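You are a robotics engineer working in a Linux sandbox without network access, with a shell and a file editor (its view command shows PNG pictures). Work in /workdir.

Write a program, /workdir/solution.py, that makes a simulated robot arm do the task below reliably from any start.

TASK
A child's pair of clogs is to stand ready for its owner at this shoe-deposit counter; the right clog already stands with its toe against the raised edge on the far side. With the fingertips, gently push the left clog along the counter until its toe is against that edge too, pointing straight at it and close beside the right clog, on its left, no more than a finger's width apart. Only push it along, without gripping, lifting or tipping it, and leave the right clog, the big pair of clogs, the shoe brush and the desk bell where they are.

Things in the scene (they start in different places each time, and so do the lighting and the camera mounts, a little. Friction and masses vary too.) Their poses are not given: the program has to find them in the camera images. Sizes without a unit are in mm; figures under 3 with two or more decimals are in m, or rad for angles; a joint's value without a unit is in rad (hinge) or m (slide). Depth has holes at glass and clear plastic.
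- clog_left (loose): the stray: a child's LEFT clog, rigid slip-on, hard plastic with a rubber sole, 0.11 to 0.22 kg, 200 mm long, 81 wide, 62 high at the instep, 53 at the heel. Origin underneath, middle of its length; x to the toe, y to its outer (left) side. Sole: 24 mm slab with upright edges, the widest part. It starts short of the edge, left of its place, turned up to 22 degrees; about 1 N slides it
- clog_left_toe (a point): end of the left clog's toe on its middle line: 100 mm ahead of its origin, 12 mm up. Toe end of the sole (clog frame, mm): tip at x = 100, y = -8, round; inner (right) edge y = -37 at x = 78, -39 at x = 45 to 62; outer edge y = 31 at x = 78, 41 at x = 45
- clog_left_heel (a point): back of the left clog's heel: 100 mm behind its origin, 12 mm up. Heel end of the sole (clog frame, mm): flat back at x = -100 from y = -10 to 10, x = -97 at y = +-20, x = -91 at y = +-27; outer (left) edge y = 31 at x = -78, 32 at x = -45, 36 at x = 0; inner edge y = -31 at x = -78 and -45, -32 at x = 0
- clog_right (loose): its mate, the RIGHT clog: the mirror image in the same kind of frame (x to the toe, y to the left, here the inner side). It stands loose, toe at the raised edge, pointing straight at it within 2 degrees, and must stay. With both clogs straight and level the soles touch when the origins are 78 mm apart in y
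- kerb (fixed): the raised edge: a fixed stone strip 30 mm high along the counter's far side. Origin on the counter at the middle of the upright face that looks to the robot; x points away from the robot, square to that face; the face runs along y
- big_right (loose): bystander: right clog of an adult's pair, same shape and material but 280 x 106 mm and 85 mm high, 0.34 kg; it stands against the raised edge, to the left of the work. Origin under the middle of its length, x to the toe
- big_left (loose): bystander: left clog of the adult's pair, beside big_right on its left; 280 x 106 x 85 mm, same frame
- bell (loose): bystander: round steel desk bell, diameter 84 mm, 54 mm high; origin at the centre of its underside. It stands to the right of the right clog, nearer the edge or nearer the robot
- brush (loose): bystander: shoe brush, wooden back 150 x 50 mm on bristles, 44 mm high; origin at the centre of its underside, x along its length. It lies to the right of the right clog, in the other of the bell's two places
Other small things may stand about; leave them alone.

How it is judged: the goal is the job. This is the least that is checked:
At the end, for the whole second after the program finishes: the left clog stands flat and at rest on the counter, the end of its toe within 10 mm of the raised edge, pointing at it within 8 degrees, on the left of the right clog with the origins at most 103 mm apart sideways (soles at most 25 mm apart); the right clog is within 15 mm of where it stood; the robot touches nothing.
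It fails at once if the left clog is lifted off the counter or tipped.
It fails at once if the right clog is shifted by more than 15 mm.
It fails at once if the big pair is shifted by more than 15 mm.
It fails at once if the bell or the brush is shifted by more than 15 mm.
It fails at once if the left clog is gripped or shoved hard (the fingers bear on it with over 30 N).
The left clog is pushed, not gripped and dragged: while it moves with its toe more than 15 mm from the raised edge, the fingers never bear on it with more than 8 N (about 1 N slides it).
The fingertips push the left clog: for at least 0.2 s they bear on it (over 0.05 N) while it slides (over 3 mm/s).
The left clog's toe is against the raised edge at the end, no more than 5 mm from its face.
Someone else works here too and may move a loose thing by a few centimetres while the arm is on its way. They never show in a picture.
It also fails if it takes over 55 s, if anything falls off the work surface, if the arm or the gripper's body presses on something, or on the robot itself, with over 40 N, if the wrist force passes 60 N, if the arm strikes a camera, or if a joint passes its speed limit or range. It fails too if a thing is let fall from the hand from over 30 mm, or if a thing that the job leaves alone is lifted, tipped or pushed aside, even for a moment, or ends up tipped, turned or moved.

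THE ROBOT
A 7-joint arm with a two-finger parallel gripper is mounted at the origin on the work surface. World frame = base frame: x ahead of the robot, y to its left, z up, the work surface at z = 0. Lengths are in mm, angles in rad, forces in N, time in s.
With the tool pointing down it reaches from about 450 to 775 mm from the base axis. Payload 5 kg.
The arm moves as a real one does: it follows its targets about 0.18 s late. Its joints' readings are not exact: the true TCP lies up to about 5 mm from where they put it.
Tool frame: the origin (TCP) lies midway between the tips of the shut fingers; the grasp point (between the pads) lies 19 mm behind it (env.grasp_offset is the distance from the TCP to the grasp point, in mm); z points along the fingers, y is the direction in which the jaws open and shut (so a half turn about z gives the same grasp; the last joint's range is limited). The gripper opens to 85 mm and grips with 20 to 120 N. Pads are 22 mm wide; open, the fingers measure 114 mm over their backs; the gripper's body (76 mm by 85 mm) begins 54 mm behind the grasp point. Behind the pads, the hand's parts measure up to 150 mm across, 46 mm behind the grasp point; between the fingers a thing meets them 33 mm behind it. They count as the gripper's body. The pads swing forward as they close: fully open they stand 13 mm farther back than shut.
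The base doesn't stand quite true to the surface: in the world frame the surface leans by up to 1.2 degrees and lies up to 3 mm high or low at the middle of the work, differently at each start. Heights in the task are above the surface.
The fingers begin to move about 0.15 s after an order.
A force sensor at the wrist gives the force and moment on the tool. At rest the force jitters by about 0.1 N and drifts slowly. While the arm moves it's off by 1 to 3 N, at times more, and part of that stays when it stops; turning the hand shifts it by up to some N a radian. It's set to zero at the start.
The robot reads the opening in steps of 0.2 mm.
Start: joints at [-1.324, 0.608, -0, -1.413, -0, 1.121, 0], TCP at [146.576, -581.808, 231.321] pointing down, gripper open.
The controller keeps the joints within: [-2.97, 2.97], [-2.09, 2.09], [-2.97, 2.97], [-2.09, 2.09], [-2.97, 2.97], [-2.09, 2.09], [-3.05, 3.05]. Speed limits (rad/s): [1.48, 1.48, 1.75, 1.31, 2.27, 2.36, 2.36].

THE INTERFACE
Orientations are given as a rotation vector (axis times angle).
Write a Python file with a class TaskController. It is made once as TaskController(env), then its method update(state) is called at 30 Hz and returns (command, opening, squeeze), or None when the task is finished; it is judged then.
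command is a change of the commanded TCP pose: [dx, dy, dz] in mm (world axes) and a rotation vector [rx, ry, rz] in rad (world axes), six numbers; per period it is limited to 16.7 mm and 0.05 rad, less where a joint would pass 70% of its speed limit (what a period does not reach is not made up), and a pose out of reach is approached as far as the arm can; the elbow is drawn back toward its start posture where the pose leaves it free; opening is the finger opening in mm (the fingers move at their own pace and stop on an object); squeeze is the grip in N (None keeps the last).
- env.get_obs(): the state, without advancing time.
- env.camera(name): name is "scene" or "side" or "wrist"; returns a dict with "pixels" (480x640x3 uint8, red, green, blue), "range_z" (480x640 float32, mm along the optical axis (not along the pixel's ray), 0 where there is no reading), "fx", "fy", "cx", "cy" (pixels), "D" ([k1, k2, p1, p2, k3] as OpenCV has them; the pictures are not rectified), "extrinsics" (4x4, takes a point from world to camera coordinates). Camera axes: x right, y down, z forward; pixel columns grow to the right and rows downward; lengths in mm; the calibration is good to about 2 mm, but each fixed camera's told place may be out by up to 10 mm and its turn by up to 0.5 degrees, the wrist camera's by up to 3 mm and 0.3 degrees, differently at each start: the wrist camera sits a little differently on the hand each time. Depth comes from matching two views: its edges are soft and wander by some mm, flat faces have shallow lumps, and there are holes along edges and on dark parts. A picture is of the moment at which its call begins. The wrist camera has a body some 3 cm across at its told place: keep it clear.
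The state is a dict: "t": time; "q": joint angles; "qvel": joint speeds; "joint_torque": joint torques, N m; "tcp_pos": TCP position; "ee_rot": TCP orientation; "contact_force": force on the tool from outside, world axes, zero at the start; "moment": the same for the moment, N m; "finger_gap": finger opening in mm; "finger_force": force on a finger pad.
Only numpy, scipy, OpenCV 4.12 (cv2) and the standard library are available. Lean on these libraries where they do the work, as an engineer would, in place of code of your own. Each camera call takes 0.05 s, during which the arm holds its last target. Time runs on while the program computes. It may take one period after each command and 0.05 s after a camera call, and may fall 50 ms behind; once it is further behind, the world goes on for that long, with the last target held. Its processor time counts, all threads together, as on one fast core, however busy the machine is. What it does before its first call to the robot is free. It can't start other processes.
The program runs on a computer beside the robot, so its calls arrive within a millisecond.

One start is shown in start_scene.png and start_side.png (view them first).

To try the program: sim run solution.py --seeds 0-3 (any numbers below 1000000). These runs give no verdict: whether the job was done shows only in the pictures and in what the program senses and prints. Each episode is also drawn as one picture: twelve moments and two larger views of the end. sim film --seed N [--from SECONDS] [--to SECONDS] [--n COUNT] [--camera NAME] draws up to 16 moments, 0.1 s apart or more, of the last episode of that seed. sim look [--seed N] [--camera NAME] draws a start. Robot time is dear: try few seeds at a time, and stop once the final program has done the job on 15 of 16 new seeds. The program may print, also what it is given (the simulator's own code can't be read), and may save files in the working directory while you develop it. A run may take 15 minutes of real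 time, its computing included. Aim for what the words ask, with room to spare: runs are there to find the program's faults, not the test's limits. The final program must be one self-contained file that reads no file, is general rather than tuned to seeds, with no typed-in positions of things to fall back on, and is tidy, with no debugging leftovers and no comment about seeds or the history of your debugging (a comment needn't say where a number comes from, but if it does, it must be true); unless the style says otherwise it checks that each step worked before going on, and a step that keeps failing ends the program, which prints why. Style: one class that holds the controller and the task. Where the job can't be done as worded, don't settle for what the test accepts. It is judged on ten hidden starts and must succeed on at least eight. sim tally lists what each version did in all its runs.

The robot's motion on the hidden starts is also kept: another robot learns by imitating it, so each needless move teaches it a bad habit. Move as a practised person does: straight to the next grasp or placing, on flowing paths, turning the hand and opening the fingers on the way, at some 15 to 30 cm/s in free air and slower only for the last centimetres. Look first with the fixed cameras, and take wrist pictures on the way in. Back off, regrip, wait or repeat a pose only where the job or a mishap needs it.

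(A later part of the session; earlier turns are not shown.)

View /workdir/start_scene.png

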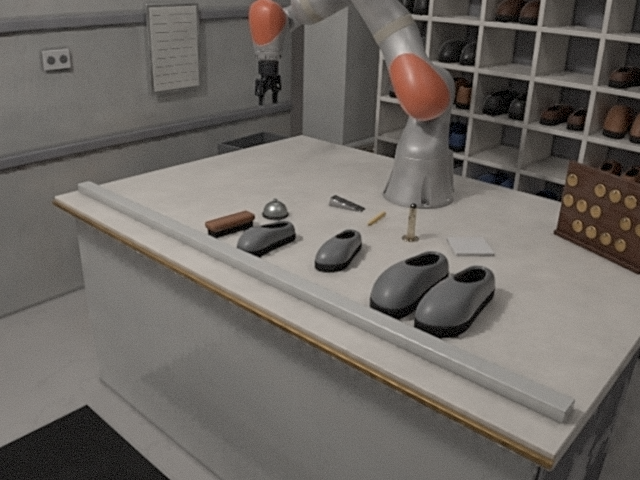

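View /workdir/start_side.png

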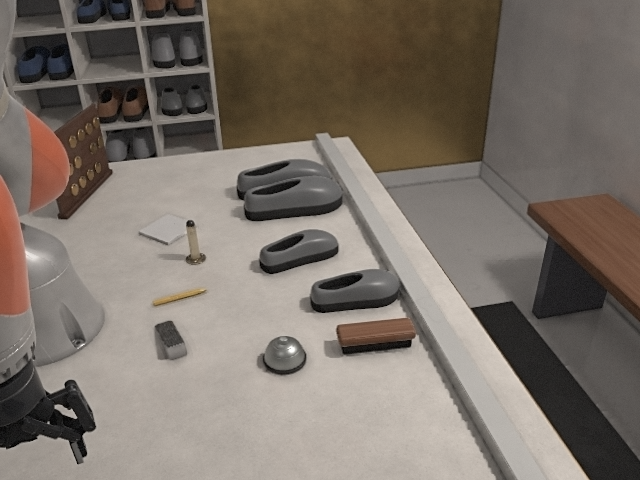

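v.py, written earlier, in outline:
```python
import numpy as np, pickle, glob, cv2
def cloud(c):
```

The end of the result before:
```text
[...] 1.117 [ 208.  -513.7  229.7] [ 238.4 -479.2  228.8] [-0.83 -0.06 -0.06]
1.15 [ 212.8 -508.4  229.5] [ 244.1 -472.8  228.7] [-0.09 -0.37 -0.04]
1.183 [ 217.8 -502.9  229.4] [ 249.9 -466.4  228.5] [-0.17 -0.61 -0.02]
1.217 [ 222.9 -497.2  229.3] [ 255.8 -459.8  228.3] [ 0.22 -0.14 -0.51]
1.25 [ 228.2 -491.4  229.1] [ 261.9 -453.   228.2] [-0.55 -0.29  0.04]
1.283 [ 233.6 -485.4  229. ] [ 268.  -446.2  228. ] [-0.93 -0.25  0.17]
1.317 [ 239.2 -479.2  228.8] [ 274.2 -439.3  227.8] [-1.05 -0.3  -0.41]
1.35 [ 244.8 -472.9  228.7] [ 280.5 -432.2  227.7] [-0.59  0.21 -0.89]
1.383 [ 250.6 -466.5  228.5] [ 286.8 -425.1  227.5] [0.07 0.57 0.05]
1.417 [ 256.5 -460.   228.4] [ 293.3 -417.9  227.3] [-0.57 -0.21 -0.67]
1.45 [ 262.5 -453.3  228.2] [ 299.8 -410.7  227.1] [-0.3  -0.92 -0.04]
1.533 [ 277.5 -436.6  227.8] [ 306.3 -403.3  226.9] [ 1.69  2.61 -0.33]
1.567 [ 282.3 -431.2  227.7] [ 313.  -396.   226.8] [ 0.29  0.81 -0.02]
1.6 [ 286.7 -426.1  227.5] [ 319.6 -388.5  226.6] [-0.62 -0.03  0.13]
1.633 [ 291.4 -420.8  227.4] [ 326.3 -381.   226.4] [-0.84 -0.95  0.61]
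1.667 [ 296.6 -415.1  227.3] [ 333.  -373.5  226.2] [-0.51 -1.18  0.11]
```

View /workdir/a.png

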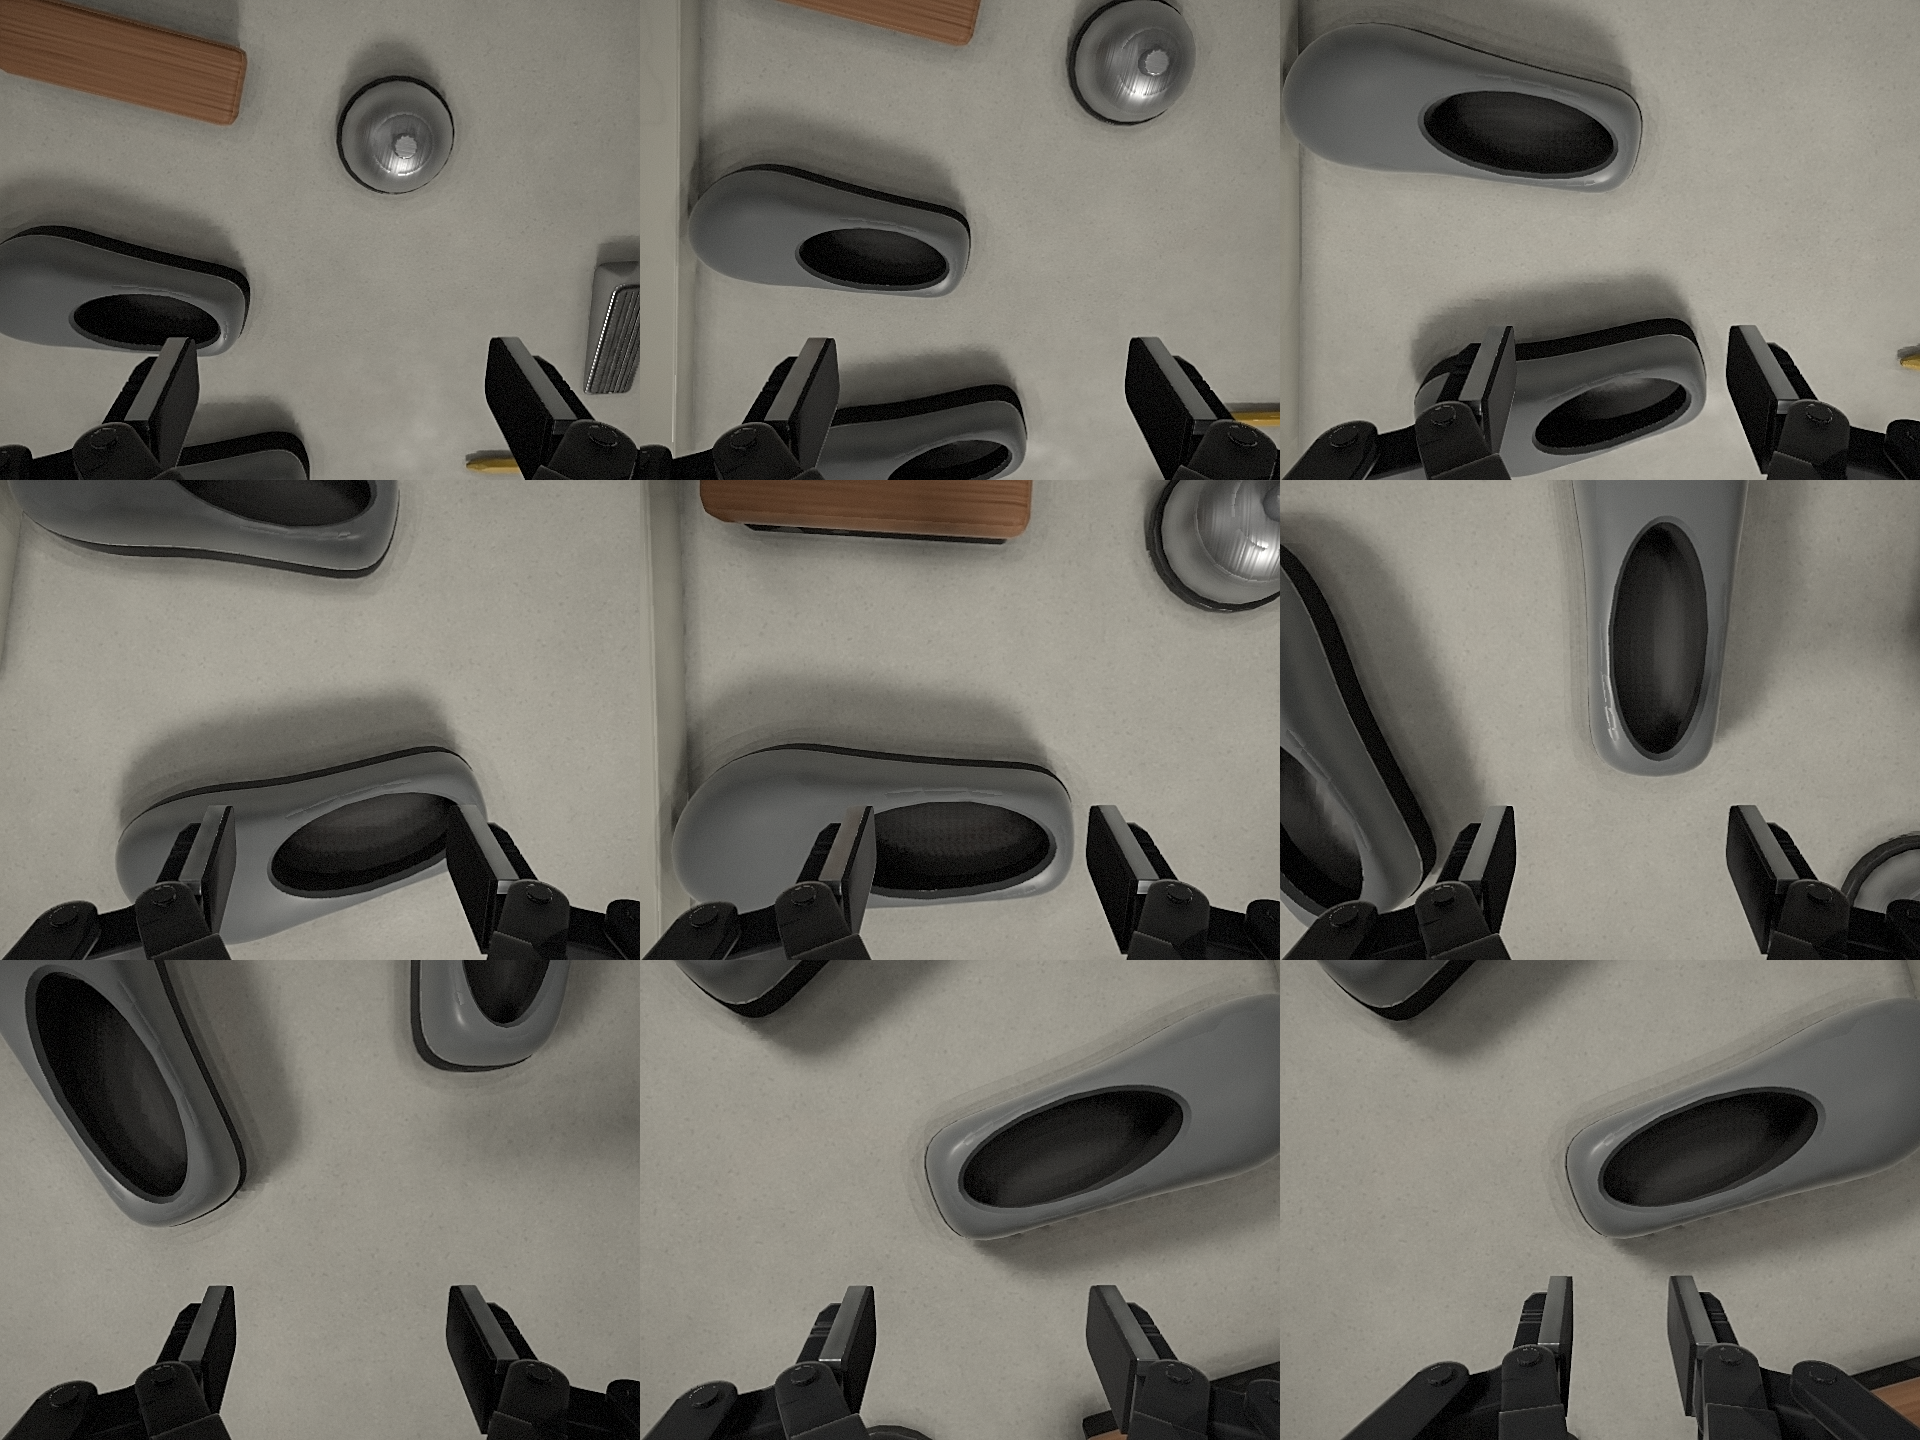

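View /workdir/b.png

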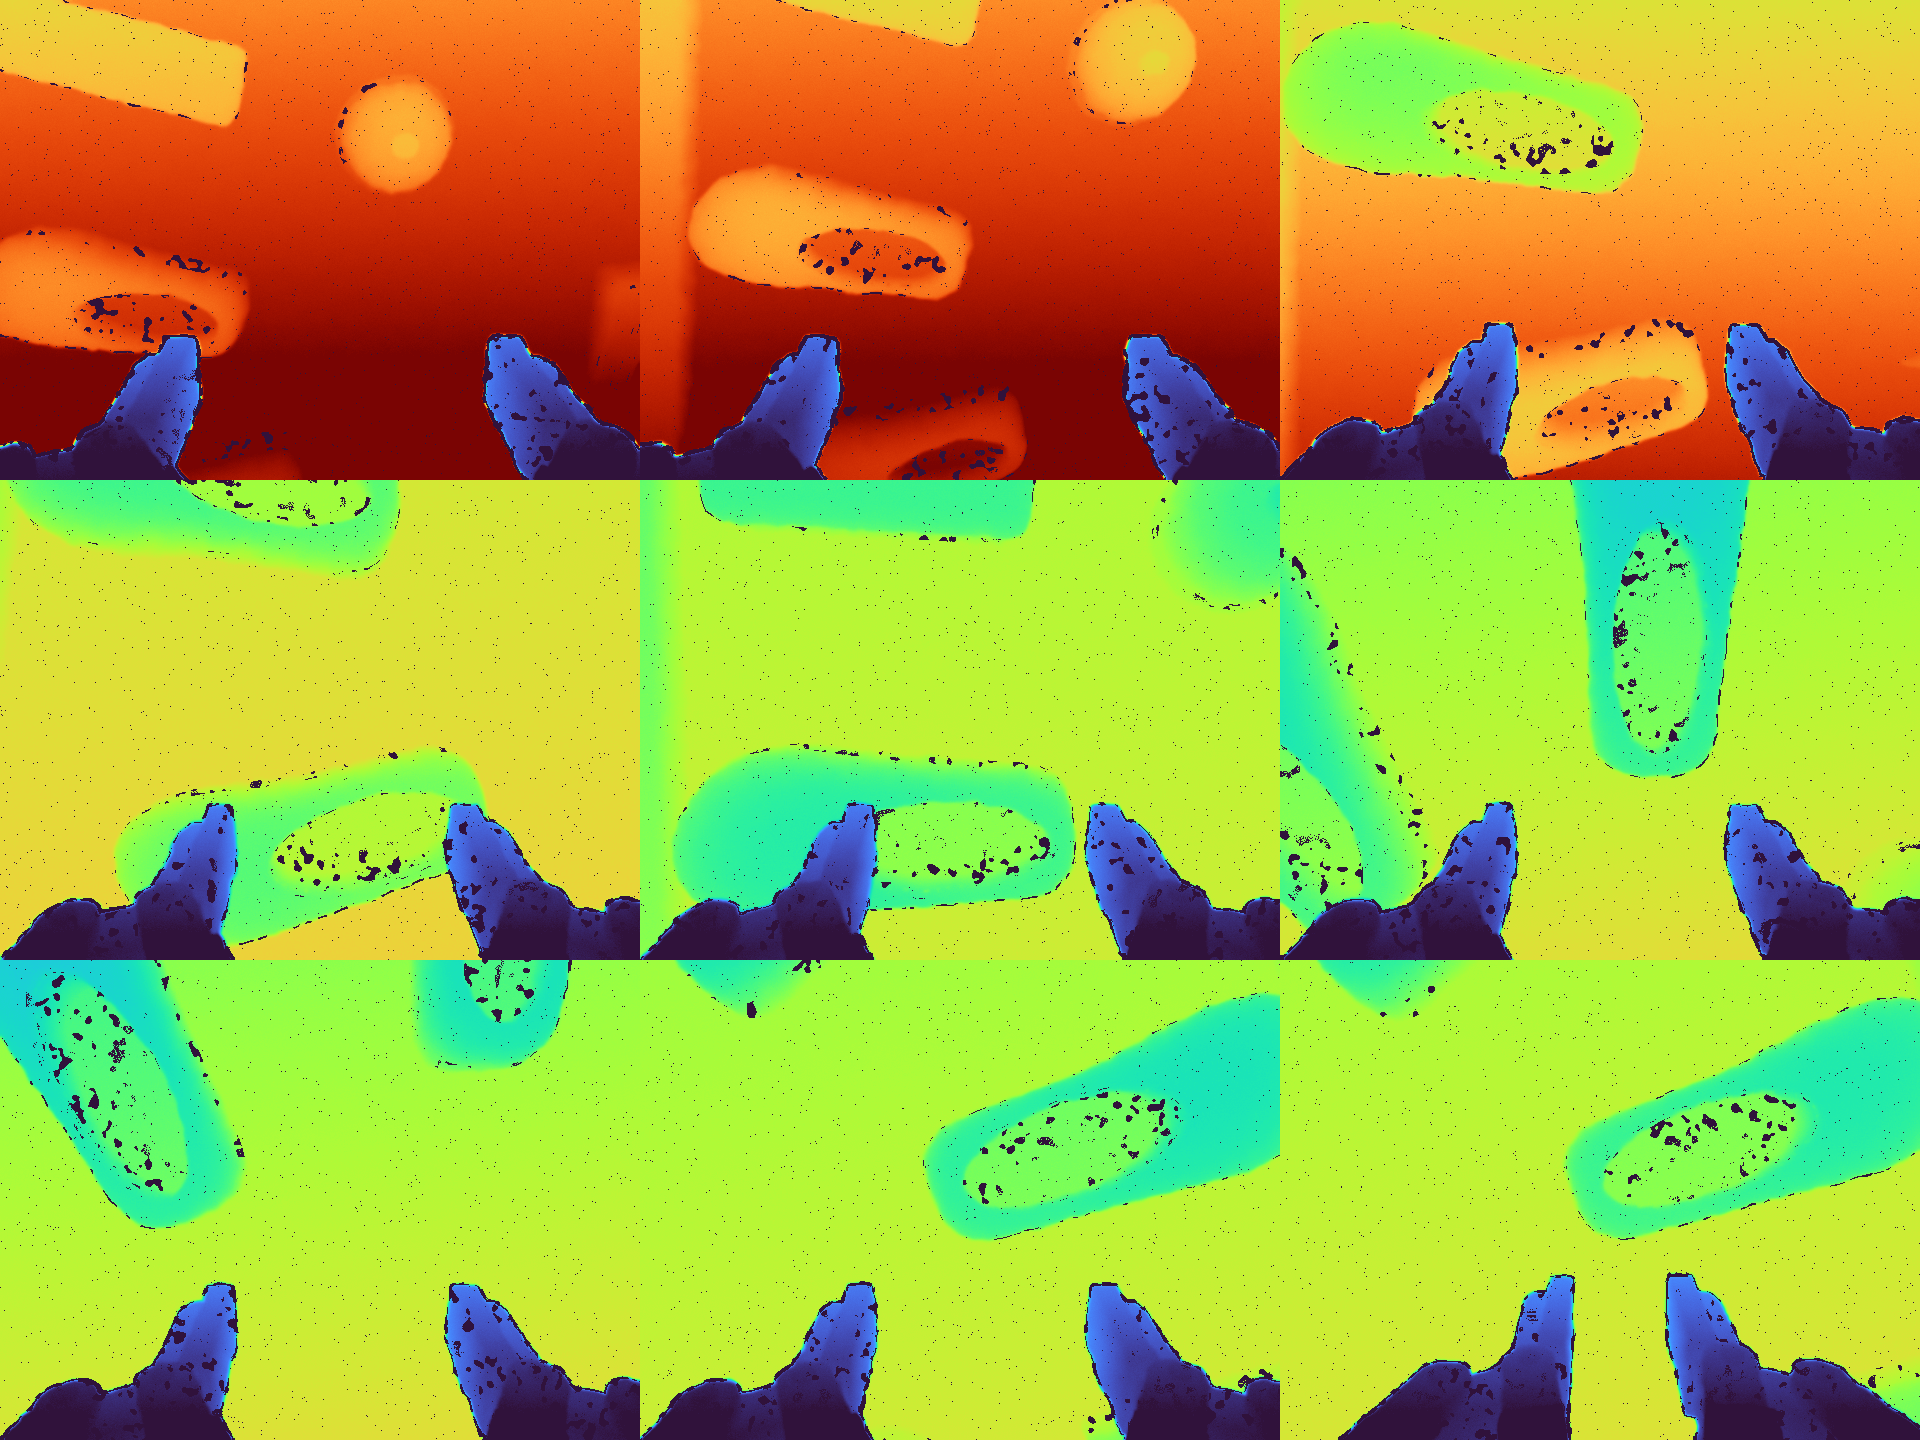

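```bash
cd /workdir; cat > v3.py <<'E'
import pickle,cv2,numpy as np
from v import cloud
log,pics=pickle.load(open('data/w.pkl','rb'))
w=[p for p in pics if p['name']=='wrist'][3:]
out=[]
for p in w:
    p=dict(p); z=p['range_z'].copy(); z[z<150]=0; p['range_z']=z
    P,col,T=cloud(p)
    m=P[:,2]<12
    for th in(8,4,2,1.5):
        A=np.c_[P[:,0]-580,P[:,1],np.ones(len(P))]; k=np.linalg.lstsq(A[m],P[m,2],rcond=None)[0]; m=abs(P[:,2]-A@k)<th
    print(np.degrees(k[:2]).round(2),k[2].round(2),(P[:,2]-A@k)[m].std().round(2))
    n=np.array([-k[0],-k[1],1]);n/=np.linalg.norm(n); h=(P[:,2]-A@k)
    Q=P-h[:,None]*n; Q[:,2]=h
    im=np.zeros((640,640,3),np.uint8); o=np.argsort(Q[:,2]);Q=Q[o]
    r=((760-Q[:,0])*2).astype(int);c=((120-Q[:,1])*2).astype(int);m=(r>=0)&(r<640)&(c>=0)&(c<640)
    im[r[m],c[m]]=cv2.applyColorMap(np.clip((Q[m,2]+5)*3.6,0,255).astype(np.uint8)[:,None],cv2.COLORMAP_TURBO)[:,0]
    out.append(im)
cv2.imwrite('a.png',np.vstack([np.hstack(out[i:i+3]) for i in (0,3,6)]))
E
python3 v3.py
```

View /workdir/a.png

```text
[-0.03  1.13] 1.69 0.68
[-0.06  1.11] 1.02 0.68
[-0.12  1.05] 0.3 0.65
[-0.2  0.9] -0.93 0.64
[-0.12  0.95] -0.24 0.63
[-0.4   1.19] 0.45 0.63
[-0.43  1.1 ] -0.38 0.63
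[-0.45  1.1 ] 1.51 0.63
[-0.45  1.08] 1.33 0.64
```

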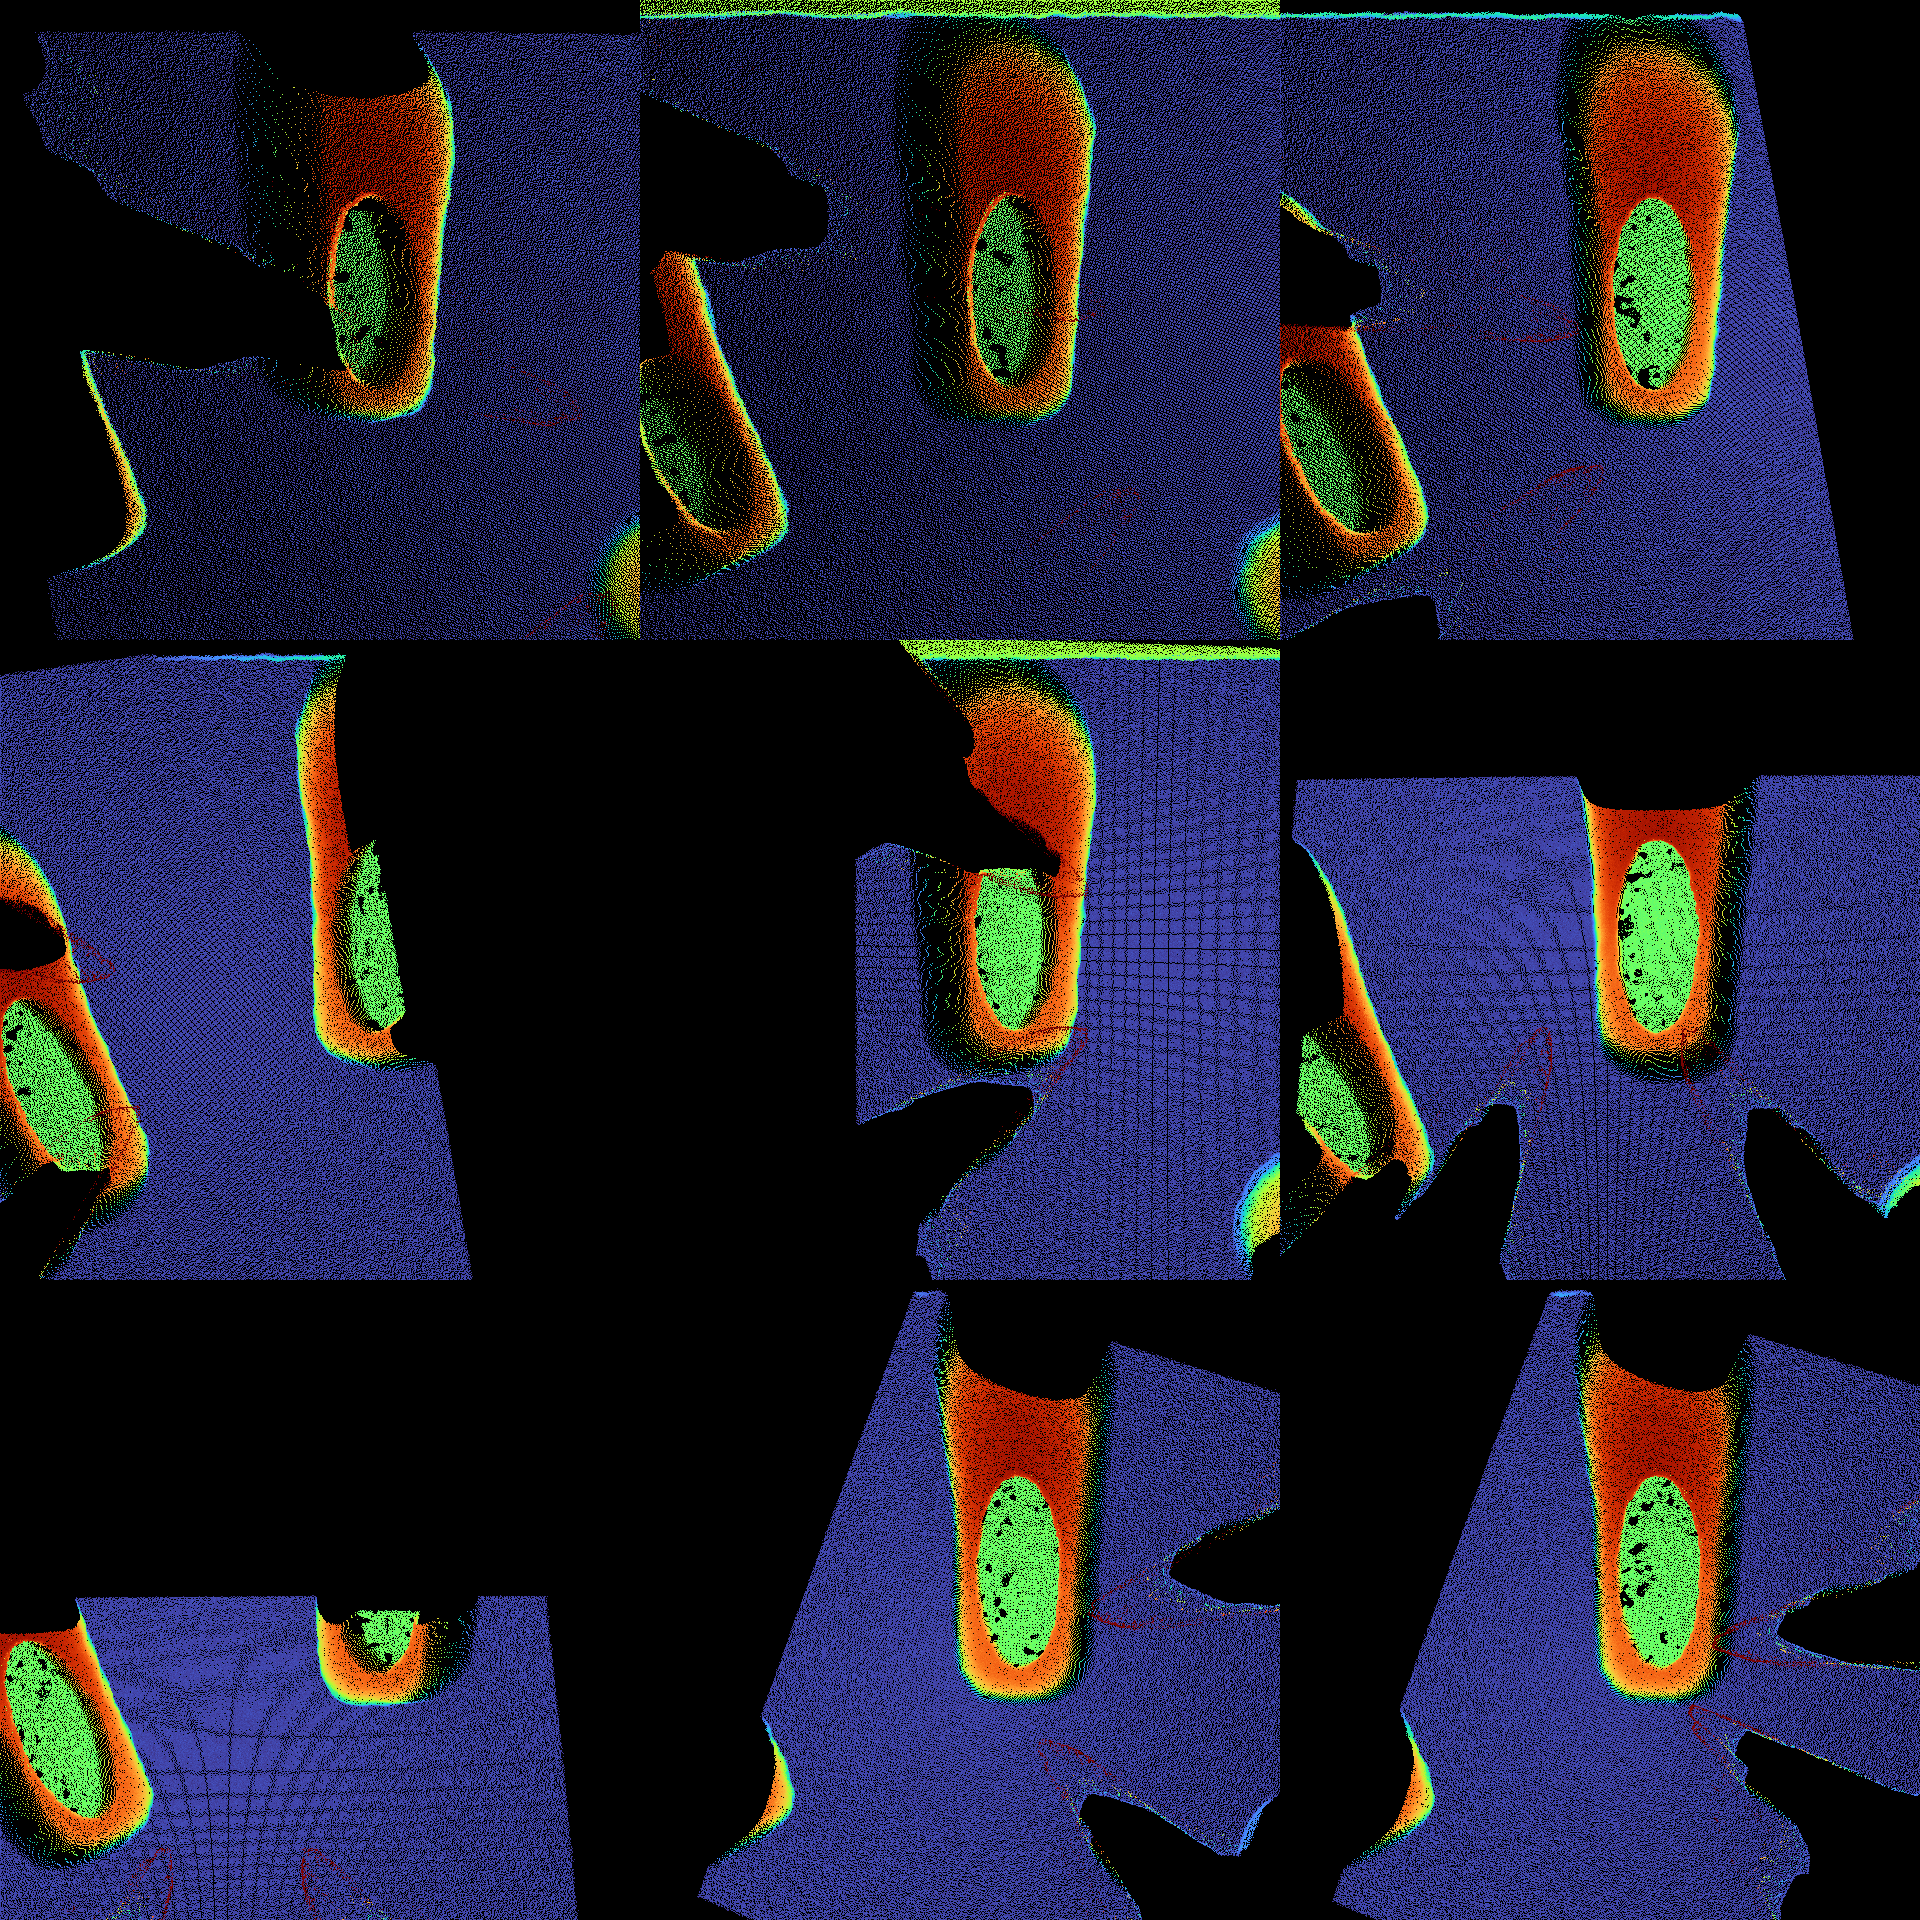

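```bash
cd /workdir; cat > m.py <<'E'
import pickle,cv2,numpy as np
from scipy import ndimage as ni, optimize as op
from scipy.interpolate import PchipInterpolator as Pc
def pts(c,step=3):
    v,u=np.mgrid[:480:step,:640:step]
    K=np.array([[c['fx'],0,c['cx']],[0,c['fy'],c['cy']],[0,0,1]])
    r=cv2.undistortPoints(np.c_[u.ravel(),v.ravel()].astype(np.float32)[:,None],K,c['D']).reshape(*u.shape,2)
    z=c['range_z'][::step,::step].copy(); z[z<150]=np.nan
    P=np.dstack([r*z[...,None],z]); n=np.cross(np.gradient(P,axis=0),np.gradient(P,axis=1))
    cs=abs((n*P).sum(2))/np.linalg.norm(n,axis=2)/np.linalg.norm(P,axis=2)
    P=P[cs>0.35]; T=np.linalg.inv(c['extrinsics']); P=P@T[:3,:3].T+T[:3,3]
    m=P[:,2]<12
    for th in(8,4,2,1.5):
        A=np.c_[P[:,0]-580,P[:,1],np.ones(len(P))]; k=np.linalg.lstsq(A[m],P[m,2],rcond=None)[0]; m=abs(P[:,2]-A@k)<th
    n=np.array([-k[0],-k[1],1]);n/=np.linalg.norm(n); h=(P[:,2]-A@k)
    Q=P-h[:,None]*n; Q[:,2]=h
    return Q[(h>6)&(h<70)]
def model(p):
    X=np.arange(-115,116.)[:,None,None];Y=np.arange(-55,56.)[None,:,None];Z=np.arange(0,76.)[None,None,:]
    x=np.clip(X,-100,100)
    yl=Pc([-100,-97,-91,-78,-45,0,45,62,78,90,97,100],[10,20,27,31,32,36,41,p[0],31,p[1],p[2],-8])(x)
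    yr=Pc([-100,-97,-91,-78,-45,0,45,62,78,90,97,100],[-10,-20,-27,-31,-31,-32,-39,-39,-37,p[3],p[4],-8.1])(x)
    H=Pc([-100,-97,-91,-78,-45,0,25,50,75,90,100],[p[5],p[6],p[7],p[8],p[9],p[10],p[11],p[12],p[13],p[14],24.1])(x)
    u=abs(Y-(yl+yr)/2)/((yl-yr)/2)
    return X,Y,Z,yl,yr,H,u
def sdf(p):
    X,Y,Z,yl,yr,H,u=model(p)
    top=24+(H-24)*np.clip(1-(u/p[16])**p[15],0,1)**(1/p[15])
    occ=(abs(X)<=100)&(u<=1)&(Z<=top)&~((((X-p[17])/p[18])**2+((Y-p[21])/p[19])**2<1)&(Z>p[20]))
    d=ni.distance_transform_edt(~occ)-ni.distance_transform_edt(occ); d-=np.sign(d)*.5
    return ni.gaussian_filter(d,.8)
def loc(Q,q,mir):
    c,s=np.cos(q[2]),np.sin(q[2]); d=Q[:,:2]-q[:2]
    return np.c_[d[:,0]*c+d[:,1]*s,mir*(-d[:,0]*s+d[:,1]*c),Q[:,2]]
def ev(S,L): return ni.map_coordinates(S,(L+[115,55,0]).T,order=1,mode='nearest')
p=np.array([38.5,19,5,-30,-19,30,44,51,53,56,61,62,59,52,42,3,.98,-35,48,20.5,30,0])
if __name__=='__main__':
    log,pics=pickle.load(open('data/w.pkl','rb'))
    w=[pts(c) for c in pics if c['name']=='wrist'][3:]
    S=sdf(p); allL=[]
    for q0,mir in(([650,-66,0.],-1),([525,105,.33],1)):
      for Q in w:
        q=np.array(q0); L=loc(Q,q,mir); Q=Q[(abs(L[:,0])<103)&(abs(L[:,1])<55)]
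        if len(Q)<1200: continue
        r=op.least_squares(lambda q:ev(S,loc(Q,q,mir)),q,loss='soft_l1',f_scale=1,x_scale=[1,1,.01])
        print(len(Q),r.x[:2].round(1),np.degrees(r.x[2]).round(1),np.median(abs(r.fun)).round(2)); allL.append(np.c_[loc(Q,r.x,mir),r.fun])
    L=np.vstack(allL); np.save('L.npy',L)
    def sec(a,b,Sl,off):
        im=np.zeros((76*5,Sl.shape[0]*5,3),np.uint8); im[cv2.resize(Sl.T,None,fx=5,fy=5)<0]=(90,50,0)
        r=(b*5+2).astype(int);c=((a+off)*5+2).astype(int);m=(c>=0)&(c<im.shape[1]); im[r[m],c[m]]=255; return im[::-1]
    rows=[]
    for xs in((-92,-78,-45,-10),(20,50,75,88)):
        rows.append(np.hstack([sec(L[abs(L[:,0]-x)<1.5,1],L[abs(L[:,0]-x)<1.5,2],S[x+115],55) for x in xs]))
    rows.append(np.hstack([sec(L[abs(L[:,1]-y)<1.5,0],L[abs(L[:,1]-y)<1.5,2],S[:,y+55],115) for y in (0,-24)])[:,:2220])
    cv2.imwrite('a.png',np.vstack(rows))
E
python3 m.py
```

View /workdir/a.png

```text
2018 [650.  -65.4] 0.4 0.85
2372 [652.2 -65.5] 0.5 1.11
3628 [650.9 -66. ] 1.8 1.16
2325 [652.4 -67.5] -0.0 1.19
4401 [654.5 -67.4] 0.6 1.55
3210 [647.5 -67.8] 1.4 1.19
4169 [650.9 -68.5] 0.8 0.96
4012 [650.7 -68.5] 1.0 0.98
1236 [572.3 109.9] 24.4 0.75
1813 [571.3 107.9] 23.1 0.77
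2476 [569.3 106.7] 23.8 1.09
2895 [572.9  59.7] -16.8 4.14
3063 [570.  104.8] 22.8 1.26
```

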